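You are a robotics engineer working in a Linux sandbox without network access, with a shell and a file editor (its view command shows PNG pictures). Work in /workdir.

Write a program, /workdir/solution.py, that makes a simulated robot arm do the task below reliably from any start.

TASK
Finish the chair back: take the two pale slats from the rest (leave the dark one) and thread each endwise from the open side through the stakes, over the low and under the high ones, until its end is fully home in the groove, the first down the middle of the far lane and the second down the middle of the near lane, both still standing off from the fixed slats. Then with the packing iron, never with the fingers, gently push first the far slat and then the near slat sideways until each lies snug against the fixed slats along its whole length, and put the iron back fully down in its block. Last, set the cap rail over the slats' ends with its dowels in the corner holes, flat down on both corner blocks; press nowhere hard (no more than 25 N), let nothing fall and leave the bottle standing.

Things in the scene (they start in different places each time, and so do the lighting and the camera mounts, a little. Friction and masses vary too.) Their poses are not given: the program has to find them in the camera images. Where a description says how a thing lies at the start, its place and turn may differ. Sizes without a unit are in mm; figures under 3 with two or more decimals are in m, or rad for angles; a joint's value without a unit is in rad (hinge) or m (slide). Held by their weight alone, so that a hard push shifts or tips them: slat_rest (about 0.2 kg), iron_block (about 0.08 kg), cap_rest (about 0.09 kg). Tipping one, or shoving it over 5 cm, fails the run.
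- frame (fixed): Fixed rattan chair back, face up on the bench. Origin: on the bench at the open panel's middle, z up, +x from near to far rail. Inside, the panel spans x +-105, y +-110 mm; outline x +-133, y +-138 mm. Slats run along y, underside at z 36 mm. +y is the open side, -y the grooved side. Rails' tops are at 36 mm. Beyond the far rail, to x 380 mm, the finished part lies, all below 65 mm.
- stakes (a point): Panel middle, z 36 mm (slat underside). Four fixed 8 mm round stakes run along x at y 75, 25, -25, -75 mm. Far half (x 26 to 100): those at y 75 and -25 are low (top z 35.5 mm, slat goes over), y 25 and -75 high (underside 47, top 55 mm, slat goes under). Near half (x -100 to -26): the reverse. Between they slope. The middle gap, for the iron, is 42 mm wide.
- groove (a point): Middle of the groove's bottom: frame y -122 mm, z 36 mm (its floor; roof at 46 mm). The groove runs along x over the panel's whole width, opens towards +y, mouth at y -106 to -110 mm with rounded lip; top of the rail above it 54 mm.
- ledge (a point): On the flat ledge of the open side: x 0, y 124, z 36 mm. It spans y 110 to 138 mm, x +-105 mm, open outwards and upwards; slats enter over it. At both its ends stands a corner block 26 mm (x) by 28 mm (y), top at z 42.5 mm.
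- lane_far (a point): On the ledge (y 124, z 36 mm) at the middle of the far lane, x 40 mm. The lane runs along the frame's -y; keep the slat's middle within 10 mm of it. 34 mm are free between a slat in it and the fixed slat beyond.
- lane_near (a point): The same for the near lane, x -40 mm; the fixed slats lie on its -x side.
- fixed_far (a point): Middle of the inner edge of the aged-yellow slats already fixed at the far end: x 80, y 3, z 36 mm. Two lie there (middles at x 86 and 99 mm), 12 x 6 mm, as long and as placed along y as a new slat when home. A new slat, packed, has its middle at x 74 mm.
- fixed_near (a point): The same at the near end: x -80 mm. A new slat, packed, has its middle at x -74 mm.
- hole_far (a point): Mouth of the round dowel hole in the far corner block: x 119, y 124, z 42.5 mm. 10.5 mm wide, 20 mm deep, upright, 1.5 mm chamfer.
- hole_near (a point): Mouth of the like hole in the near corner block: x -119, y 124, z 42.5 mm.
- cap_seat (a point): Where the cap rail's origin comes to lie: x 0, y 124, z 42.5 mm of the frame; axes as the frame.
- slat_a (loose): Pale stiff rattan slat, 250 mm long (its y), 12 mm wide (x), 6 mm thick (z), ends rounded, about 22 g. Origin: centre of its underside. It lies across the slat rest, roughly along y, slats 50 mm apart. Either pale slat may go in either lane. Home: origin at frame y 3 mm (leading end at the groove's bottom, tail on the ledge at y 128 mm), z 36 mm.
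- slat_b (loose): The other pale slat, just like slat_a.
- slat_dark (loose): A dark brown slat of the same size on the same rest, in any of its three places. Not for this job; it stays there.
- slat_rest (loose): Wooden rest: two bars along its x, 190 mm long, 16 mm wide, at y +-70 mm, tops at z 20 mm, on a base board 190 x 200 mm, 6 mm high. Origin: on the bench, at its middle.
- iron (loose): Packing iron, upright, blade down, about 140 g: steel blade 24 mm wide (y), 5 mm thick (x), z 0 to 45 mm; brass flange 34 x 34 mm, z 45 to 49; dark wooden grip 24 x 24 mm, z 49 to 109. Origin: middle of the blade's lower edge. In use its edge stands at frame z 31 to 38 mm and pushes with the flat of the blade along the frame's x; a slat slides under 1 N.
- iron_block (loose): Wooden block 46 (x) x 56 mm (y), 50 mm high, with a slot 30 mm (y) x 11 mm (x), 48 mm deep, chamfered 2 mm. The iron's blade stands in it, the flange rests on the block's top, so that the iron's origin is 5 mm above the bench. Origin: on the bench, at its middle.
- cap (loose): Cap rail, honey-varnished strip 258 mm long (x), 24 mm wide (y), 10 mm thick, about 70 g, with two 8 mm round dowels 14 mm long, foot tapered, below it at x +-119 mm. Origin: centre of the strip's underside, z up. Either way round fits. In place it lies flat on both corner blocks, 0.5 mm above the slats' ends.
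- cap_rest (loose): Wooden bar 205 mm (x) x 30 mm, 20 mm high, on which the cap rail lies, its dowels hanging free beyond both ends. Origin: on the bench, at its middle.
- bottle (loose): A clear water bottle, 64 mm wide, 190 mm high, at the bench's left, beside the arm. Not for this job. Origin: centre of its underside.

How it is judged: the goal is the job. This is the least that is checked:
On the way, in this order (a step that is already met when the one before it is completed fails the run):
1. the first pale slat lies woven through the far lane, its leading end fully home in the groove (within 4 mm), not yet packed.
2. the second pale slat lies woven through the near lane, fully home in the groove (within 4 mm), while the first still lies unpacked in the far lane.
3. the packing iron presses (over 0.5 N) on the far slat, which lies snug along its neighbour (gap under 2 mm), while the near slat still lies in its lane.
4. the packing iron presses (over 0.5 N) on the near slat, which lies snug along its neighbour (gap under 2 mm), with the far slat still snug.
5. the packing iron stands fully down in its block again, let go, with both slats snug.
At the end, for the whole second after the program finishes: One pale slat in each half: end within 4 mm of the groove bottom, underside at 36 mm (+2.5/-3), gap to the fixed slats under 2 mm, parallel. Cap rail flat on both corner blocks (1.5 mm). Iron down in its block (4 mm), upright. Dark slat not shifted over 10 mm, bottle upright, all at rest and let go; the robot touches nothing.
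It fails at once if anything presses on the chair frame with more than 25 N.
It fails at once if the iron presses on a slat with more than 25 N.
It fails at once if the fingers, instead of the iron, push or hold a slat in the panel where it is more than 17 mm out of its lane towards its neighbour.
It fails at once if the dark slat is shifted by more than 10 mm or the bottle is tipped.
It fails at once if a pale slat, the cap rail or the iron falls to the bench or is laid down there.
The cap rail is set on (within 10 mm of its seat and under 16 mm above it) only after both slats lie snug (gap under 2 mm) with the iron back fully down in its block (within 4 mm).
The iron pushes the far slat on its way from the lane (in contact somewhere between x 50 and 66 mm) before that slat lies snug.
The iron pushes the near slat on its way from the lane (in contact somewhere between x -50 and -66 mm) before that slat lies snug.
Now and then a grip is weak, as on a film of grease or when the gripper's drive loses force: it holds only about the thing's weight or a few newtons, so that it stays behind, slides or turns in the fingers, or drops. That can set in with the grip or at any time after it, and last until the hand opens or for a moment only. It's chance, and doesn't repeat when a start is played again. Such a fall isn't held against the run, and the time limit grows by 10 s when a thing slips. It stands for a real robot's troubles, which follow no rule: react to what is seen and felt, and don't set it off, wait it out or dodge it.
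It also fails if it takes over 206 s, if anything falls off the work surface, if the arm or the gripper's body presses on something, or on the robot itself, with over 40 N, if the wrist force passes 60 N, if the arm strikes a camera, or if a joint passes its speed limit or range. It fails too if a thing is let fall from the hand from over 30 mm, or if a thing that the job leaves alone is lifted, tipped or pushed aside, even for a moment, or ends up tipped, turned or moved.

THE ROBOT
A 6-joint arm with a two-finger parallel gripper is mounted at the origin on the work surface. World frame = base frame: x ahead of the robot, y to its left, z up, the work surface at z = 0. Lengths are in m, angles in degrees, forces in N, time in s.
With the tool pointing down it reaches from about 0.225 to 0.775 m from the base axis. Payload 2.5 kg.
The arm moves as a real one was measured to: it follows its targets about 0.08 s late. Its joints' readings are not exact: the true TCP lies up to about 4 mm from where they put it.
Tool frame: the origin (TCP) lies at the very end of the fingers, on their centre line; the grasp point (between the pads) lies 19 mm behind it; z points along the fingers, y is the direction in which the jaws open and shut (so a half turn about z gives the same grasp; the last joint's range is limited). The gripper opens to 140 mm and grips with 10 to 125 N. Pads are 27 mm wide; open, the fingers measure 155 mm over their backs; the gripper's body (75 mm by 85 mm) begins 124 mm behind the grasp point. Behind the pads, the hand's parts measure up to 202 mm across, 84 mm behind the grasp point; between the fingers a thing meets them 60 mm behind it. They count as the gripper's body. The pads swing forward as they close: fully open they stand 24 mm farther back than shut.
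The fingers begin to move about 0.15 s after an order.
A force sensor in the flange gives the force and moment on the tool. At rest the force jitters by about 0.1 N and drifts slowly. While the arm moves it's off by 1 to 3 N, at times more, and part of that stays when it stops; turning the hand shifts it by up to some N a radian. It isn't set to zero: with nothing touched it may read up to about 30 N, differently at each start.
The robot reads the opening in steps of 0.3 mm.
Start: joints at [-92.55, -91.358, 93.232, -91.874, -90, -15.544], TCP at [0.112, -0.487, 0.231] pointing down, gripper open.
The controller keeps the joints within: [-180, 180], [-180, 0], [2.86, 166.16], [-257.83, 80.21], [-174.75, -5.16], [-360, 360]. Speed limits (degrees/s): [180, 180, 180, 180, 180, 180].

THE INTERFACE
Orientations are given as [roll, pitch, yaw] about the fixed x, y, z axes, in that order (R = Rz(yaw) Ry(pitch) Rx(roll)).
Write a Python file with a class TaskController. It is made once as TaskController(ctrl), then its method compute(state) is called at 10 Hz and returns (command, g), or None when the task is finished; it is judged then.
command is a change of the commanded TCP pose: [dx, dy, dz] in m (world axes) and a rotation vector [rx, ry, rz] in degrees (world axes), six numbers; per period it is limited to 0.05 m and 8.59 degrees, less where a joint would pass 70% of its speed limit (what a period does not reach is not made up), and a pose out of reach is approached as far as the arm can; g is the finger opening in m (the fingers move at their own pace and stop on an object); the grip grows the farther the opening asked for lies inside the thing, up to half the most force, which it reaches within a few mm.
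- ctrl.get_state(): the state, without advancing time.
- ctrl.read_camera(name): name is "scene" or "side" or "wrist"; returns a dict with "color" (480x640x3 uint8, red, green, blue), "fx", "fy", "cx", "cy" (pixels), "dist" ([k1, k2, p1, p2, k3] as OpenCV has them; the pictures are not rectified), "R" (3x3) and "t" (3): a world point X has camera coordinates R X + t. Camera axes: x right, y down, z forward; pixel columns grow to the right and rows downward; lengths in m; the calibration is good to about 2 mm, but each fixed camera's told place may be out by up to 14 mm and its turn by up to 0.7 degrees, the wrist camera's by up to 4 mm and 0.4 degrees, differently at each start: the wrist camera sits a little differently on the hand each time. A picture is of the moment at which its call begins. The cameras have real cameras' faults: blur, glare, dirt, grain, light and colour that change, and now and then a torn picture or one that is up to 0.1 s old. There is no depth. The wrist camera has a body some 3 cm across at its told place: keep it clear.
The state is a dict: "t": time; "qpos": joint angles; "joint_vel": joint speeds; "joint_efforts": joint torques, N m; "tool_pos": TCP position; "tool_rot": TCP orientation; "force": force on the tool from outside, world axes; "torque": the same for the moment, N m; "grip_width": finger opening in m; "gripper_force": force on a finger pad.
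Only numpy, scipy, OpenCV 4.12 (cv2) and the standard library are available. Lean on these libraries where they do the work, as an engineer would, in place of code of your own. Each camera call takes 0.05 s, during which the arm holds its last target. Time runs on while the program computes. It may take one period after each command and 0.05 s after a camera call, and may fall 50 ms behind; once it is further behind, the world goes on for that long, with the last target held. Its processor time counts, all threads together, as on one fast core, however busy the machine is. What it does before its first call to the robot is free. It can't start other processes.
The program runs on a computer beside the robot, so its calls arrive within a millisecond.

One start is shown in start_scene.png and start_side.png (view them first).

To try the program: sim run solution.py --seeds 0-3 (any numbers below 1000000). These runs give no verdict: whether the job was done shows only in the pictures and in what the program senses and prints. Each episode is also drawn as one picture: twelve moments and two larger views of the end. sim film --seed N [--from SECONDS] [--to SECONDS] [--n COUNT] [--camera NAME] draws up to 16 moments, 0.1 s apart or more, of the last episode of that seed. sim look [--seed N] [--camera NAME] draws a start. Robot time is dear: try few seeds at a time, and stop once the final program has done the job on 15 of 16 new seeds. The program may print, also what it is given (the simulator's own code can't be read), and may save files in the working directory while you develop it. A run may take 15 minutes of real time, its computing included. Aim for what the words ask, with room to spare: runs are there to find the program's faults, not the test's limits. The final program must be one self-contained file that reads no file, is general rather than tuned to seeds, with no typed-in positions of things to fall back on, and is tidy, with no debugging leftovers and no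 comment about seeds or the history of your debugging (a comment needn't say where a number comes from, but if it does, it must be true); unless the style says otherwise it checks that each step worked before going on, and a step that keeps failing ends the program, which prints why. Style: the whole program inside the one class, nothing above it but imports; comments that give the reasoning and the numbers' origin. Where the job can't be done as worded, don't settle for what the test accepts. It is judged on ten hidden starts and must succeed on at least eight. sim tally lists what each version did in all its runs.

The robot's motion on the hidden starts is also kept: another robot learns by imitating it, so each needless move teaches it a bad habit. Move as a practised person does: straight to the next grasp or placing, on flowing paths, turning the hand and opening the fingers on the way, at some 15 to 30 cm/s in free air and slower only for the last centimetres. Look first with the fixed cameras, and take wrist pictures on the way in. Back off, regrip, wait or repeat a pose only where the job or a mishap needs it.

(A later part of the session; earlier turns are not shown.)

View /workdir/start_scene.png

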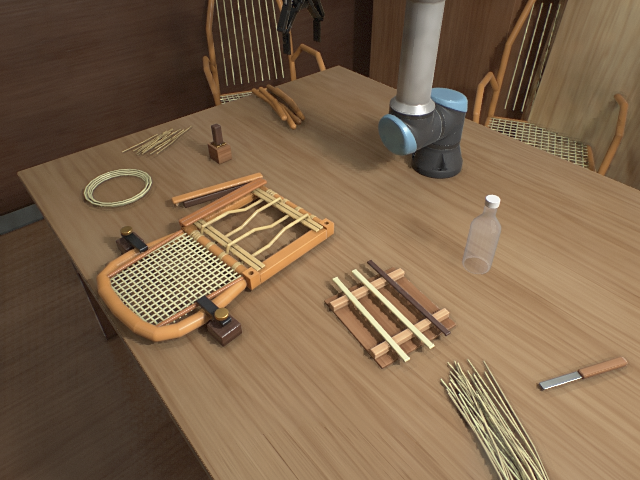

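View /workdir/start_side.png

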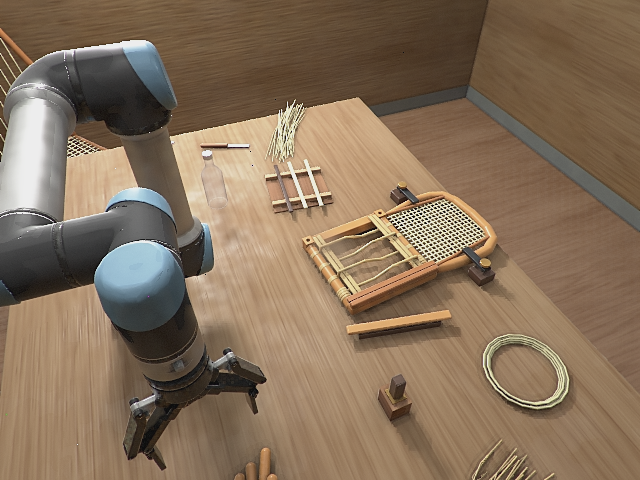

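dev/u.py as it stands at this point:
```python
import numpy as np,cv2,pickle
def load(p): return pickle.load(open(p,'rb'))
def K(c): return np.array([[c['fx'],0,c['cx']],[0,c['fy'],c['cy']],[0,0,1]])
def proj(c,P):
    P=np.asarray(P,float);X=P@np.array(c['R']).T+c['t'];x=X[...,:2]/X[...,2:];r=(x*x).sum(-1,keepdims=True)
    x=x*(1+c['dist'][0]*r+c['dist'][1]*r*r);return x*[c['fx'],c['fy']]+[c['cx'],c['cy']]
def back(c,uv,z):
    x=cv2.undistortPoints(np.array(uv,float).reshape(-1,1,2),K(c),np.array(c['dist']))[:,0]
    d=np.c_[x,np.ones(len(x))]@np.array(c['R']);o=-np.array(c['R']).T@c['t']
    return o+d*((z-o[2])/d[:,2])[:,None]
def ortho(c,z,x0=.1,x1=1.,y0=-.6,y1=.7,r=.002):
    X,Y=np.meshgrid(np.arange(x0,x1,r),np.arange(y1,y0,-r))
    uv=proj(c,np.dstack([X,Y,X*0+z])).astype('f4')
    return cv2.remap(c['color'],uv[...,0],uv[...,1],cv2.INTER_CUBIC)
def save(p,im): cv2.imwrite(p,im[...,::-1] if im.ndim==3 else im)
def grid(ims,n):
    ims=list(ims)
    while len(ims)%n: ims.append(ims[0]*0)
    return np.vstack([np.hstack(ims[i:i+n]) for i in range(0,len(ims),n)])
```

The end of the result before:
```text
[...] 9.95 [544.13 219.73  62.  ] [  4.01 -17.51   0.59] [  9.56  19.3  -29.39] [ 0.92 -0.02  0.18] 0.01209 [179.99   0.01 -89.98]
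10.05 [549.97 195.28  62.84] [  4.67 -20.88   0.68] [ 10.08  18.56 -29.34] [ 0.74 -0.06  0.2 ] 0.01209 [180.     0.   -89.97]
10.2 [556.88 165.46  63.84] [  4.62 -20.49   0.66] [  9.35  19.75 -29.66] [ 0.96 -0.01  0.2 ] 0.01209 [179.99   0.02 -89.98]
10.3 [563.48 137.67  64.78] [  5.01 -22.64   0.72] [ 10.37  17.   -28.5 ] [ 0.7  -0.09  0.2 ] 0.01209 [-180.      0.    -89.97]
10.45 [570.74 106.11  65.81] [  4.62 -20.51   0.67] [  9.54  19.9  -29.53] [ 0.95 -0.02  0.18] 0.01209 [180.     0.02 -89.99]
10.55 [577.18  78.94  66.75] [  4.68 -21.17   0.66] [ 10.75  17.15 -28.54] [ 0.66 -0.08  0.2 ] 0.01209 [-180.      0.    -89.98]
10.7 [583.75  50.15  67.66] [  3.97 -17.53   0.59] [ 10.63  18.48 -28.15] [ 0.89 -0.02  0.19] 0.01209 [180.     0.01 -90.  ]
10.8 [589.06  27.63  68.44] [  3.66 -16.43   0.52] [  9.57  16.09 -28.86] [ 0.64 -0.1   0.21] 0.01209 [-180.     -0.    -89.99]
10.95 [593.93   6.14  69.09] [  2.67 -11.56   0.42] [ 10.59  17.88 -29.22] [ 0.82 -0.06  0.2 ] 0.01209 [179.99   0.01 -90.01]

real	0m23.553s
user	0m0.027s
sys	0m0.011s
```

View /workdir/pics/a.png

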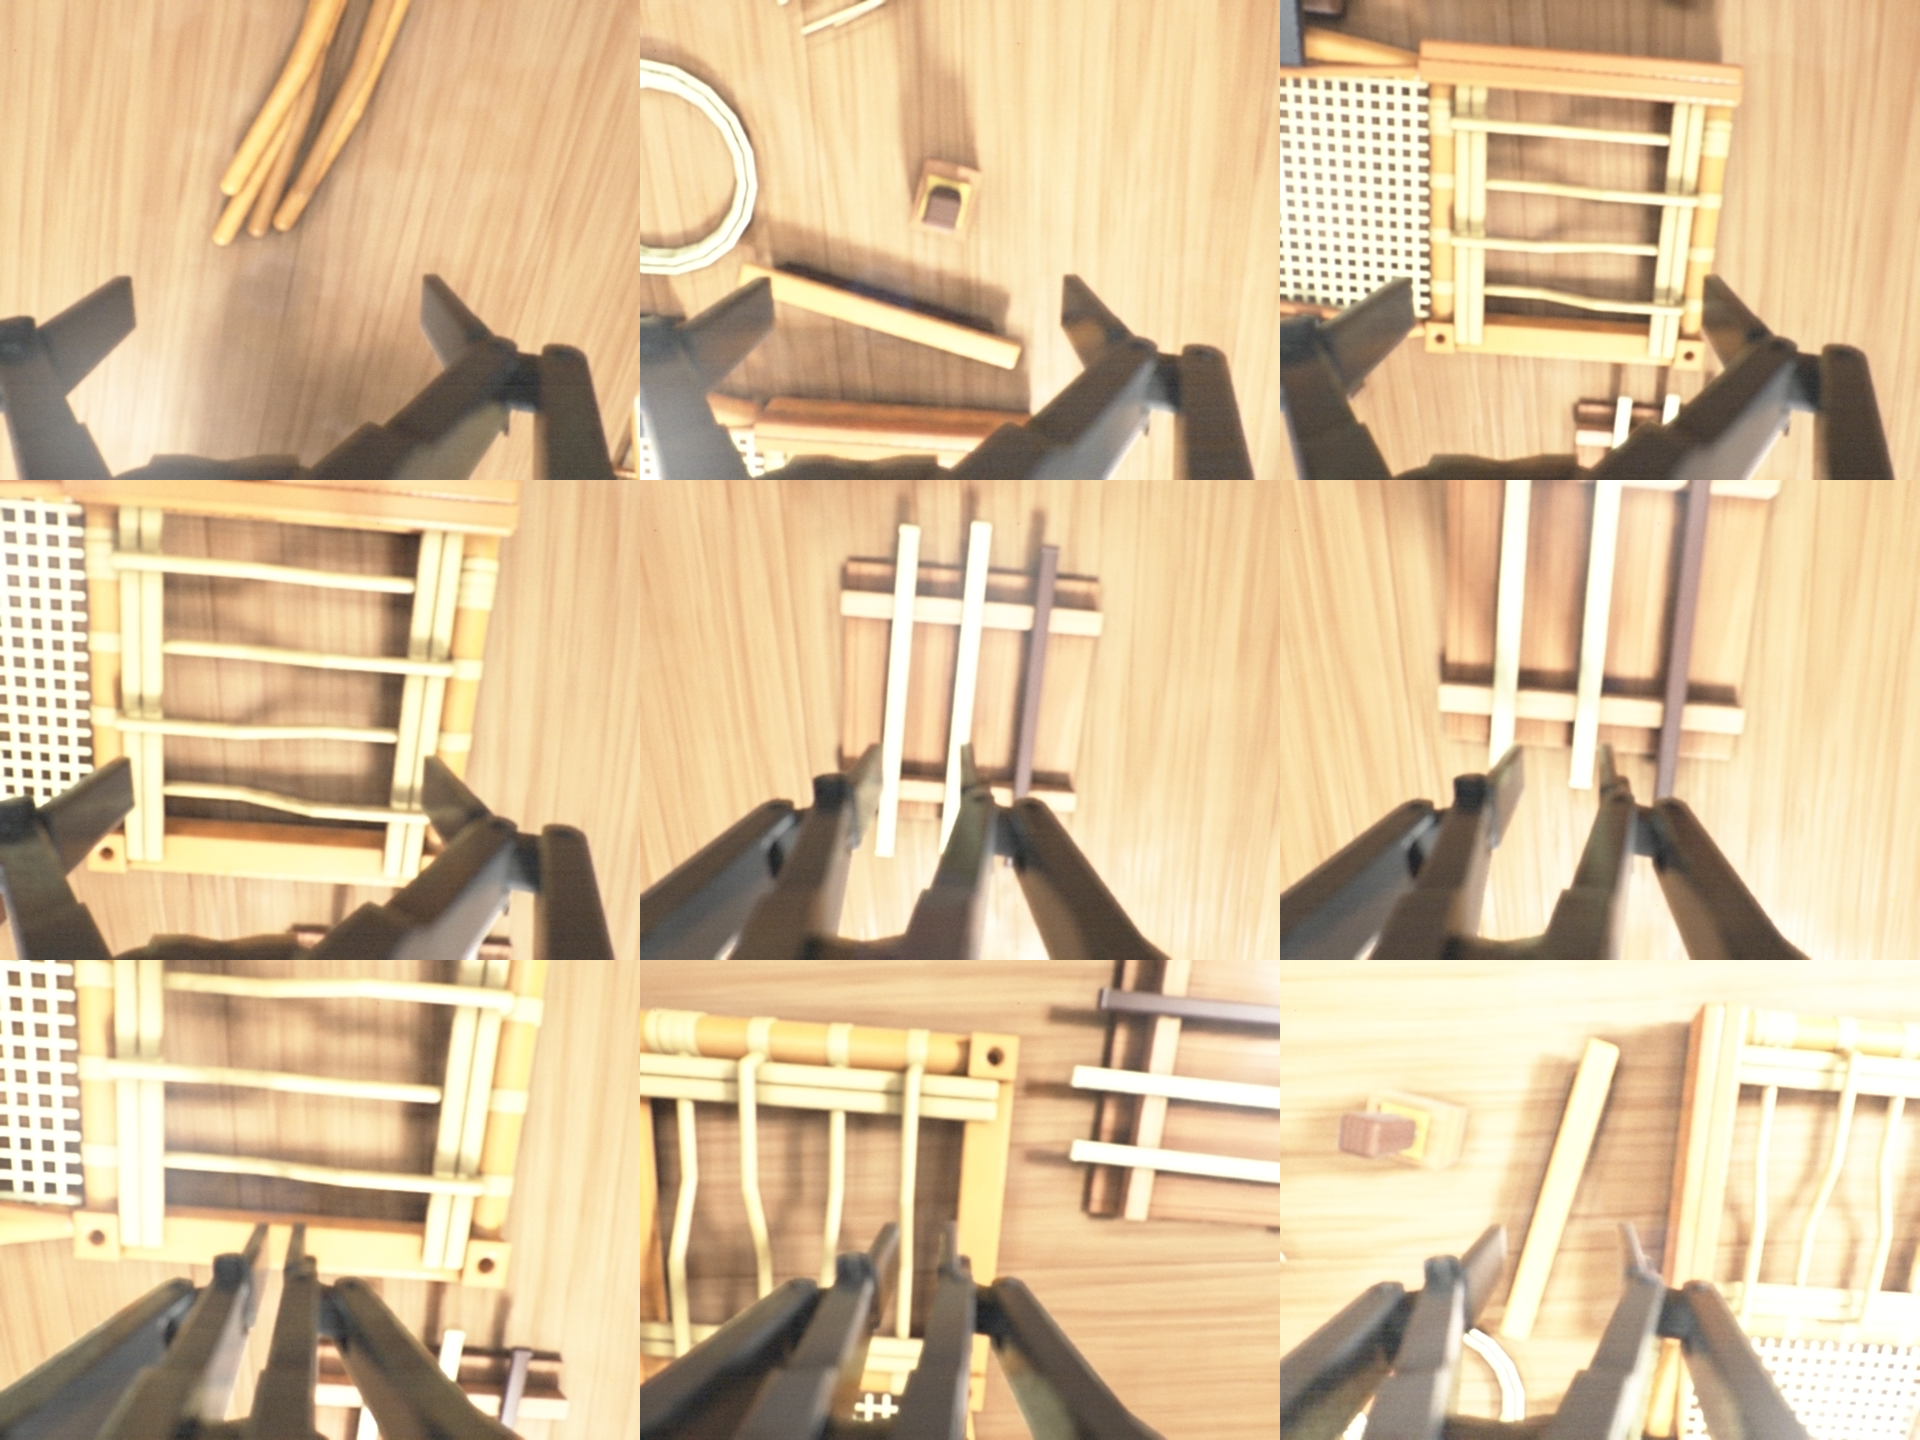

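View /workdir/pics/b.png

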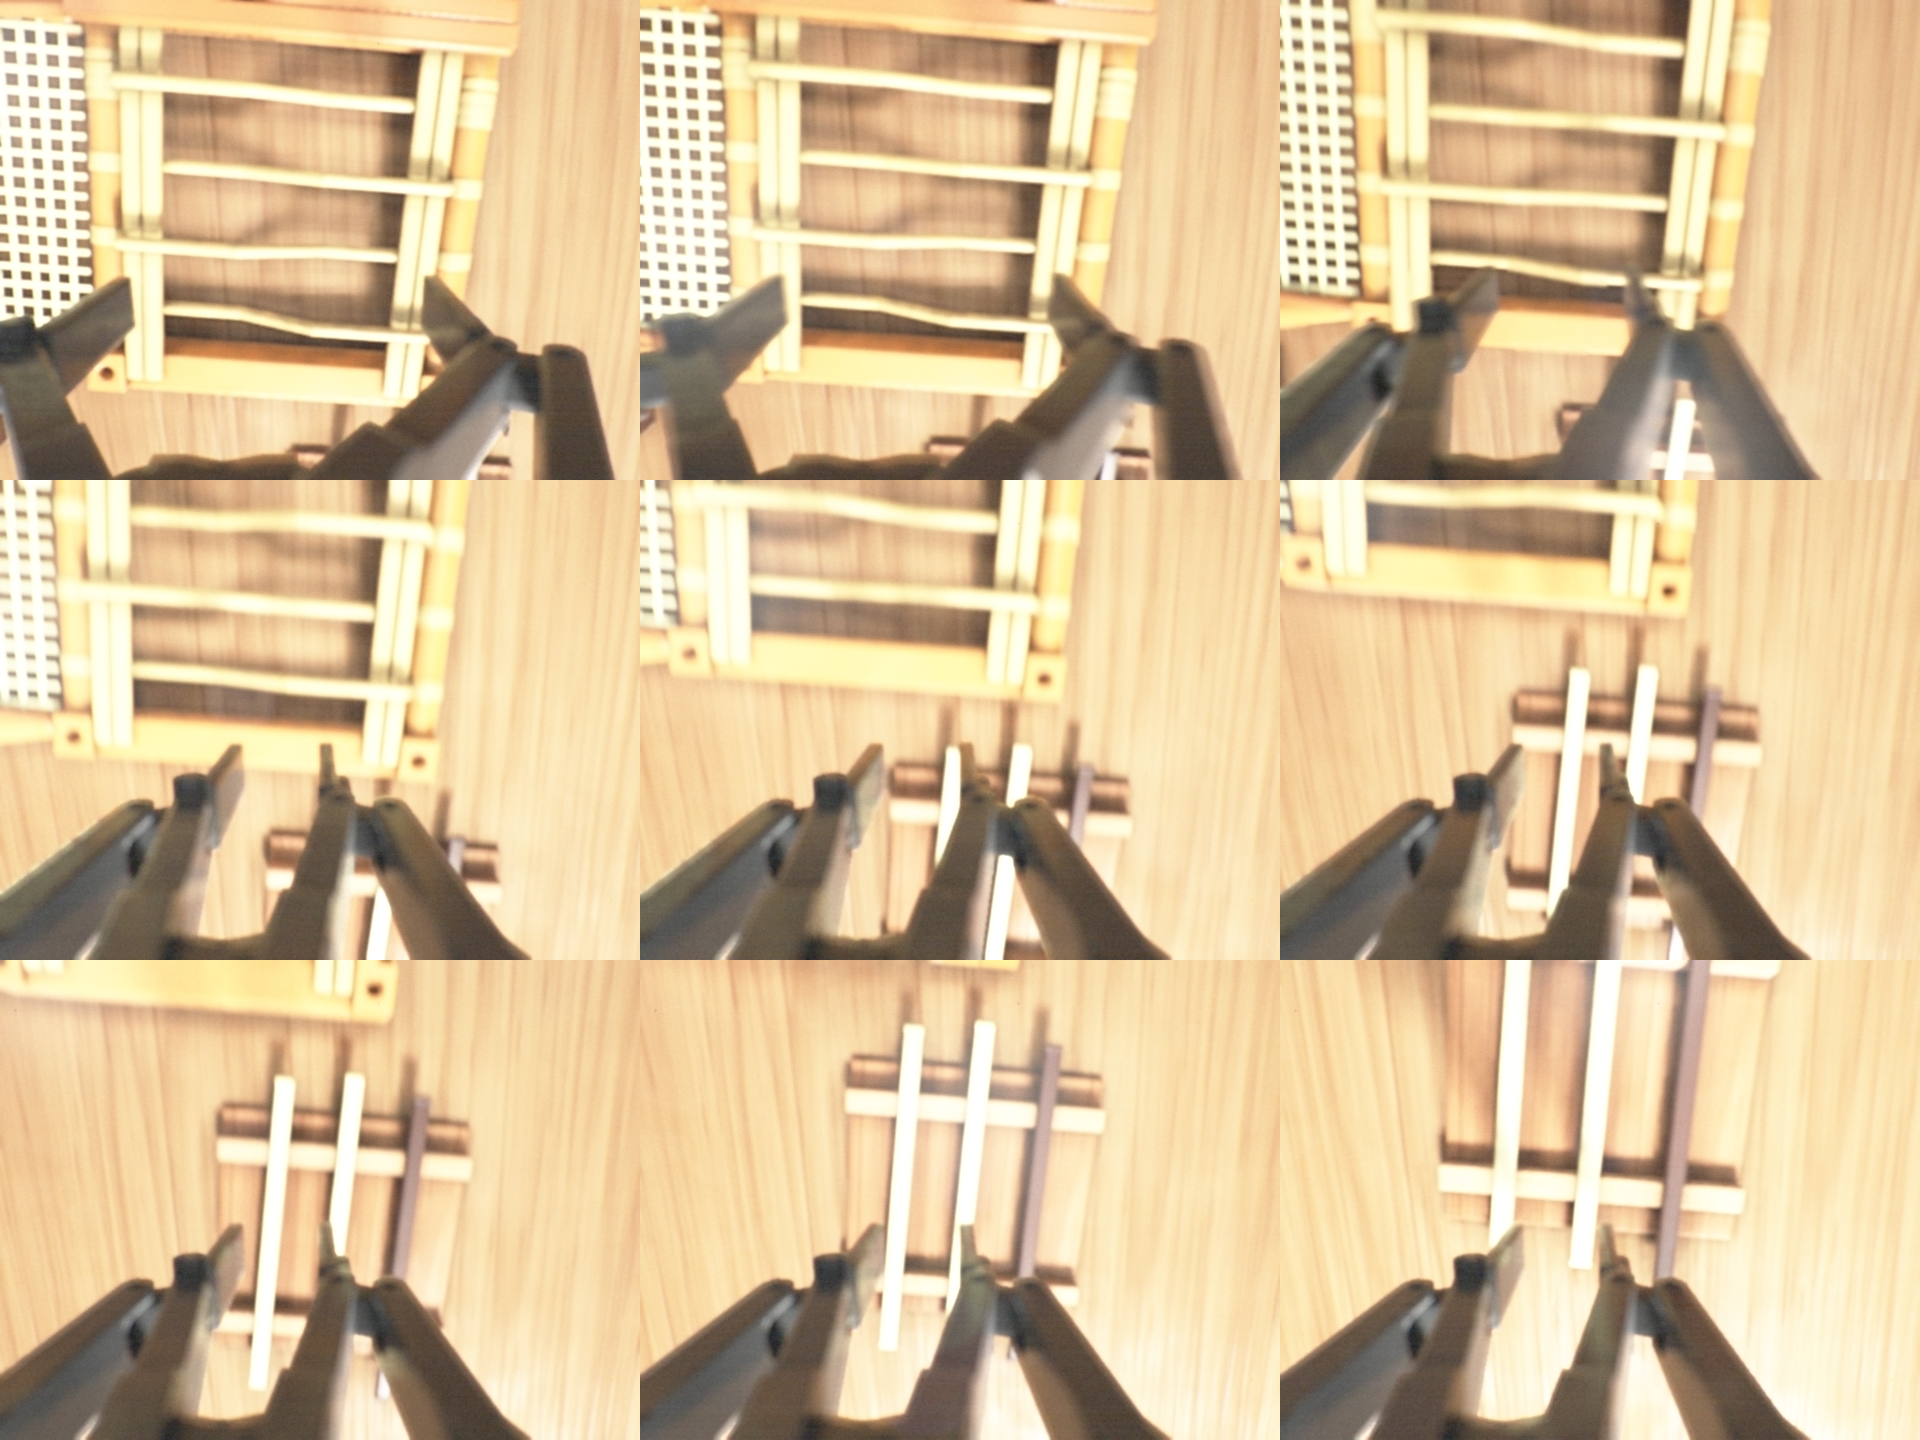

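```bash
cd /workdir/dev; python3 - <<'E'
from u import *
from scipy.spatial.transform import Rotation as Ro
D,L=load('../data/survey0.pkl')
S=[load(f'../data/start_{s}.pkl') for s in range(24)]
z=lambda im,x,y,w=100: cv2.resize(im[y:y+w,x:x+w],(480,480),interpolation=cv2.INTER_CUBIC)
st=[d for d in D if d['tag']=='st']
save('../pics/a.png',grid([z(S[4]['wrist'][0]['color'],60,255),z(S[4]['wrist'][0]['color'],400,255),z(st[1]['color'],255,150),z(st[8]['color'],50,100,150),z(st[5]['color'],220,240,130),z(st[6]['color'],60,220,120),z(st[6]['color'],400,220,120),z(S[6]['side'][0]['color'],340,355,70)],4))
save('../pics/b.png',grid([cv2.resize(s['wrist'][0]['color'],(320,240),interpolation=cv2.INTER_AREA) for s in S],6))
for d in st:
    s=d['st'];R=Ro.from_euler('xyz',s['tool_rot'],degrees=True).as_matrix();w=s['grip_width']/2;t=-.024 if w>.06 else 0
    print(w*2,proj(d,np.array([[.0135,-w,t],[-.0135,-w,t],[.0135,w,t],[-.0135,w,t]])@R.T+s['tool_pos']).round(1).tolist(), R.T@(-d['R'].T@d['t']-s['tool_pos']))
E
```

View /workdir/pics/a.png

View /workdir/pics/b.png

```text
0.14012 [[127.6, 269.1], [133.0, 321.5], [419.7, 269.5], [416.8, 322.1]] [ 0.07233255  0.02240179 -0.22266389]
0.14012 [[127.7, 269.1], [133.0, 321.5], [419.7, 269.5], [416.8, 322.1]] [ 0.07233281  0.0223963  -0.22266611]
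0.14012 [[127.6, 269.1], [133.0, 321.5], [419.7, 269.5], [416.8, 322.1]] [ 0.07233016  0.02239727 -0.22266593]
0.14012 [[127.7, 269.1], [133.0, 321.5], [419.7, 269.5], [416.8, 322.1]] [ 0.07233106  0.0223958  -0.22266355]
0.03999 [[240.6, 256.5], [242.5, 304.3], [315.6, 256.6], [315.7, 304.4]] [ 0.07233261  0.02239991 -0.2226654 ]
0.03999 [[240.6, 256.5], [242.5, 304.3], [315.6, 256.6], [315.7, 304.4]] [ 0.0723315   0.02239991 -0.22266533]
0.01209 [[266.7, 256.5], [268.0, 304.3], [289.4, 256.6], [290.2, 304.3]] [ 0.07232947  0.02239896 -0.22266095]
0.02387 [[255.7, 256.5], [257.3, 304.3], [300.5, 256.6], [301.0, 304.4]] [ 0.07233482  0.02239941 -0.2226623 ]
0.06014 [[221.7, 256.5], [224.1, 304.2], [334.6, 256.6], [334.1, 304.4]] [ 0.07233132  0.02240021 -0.22266123]
```

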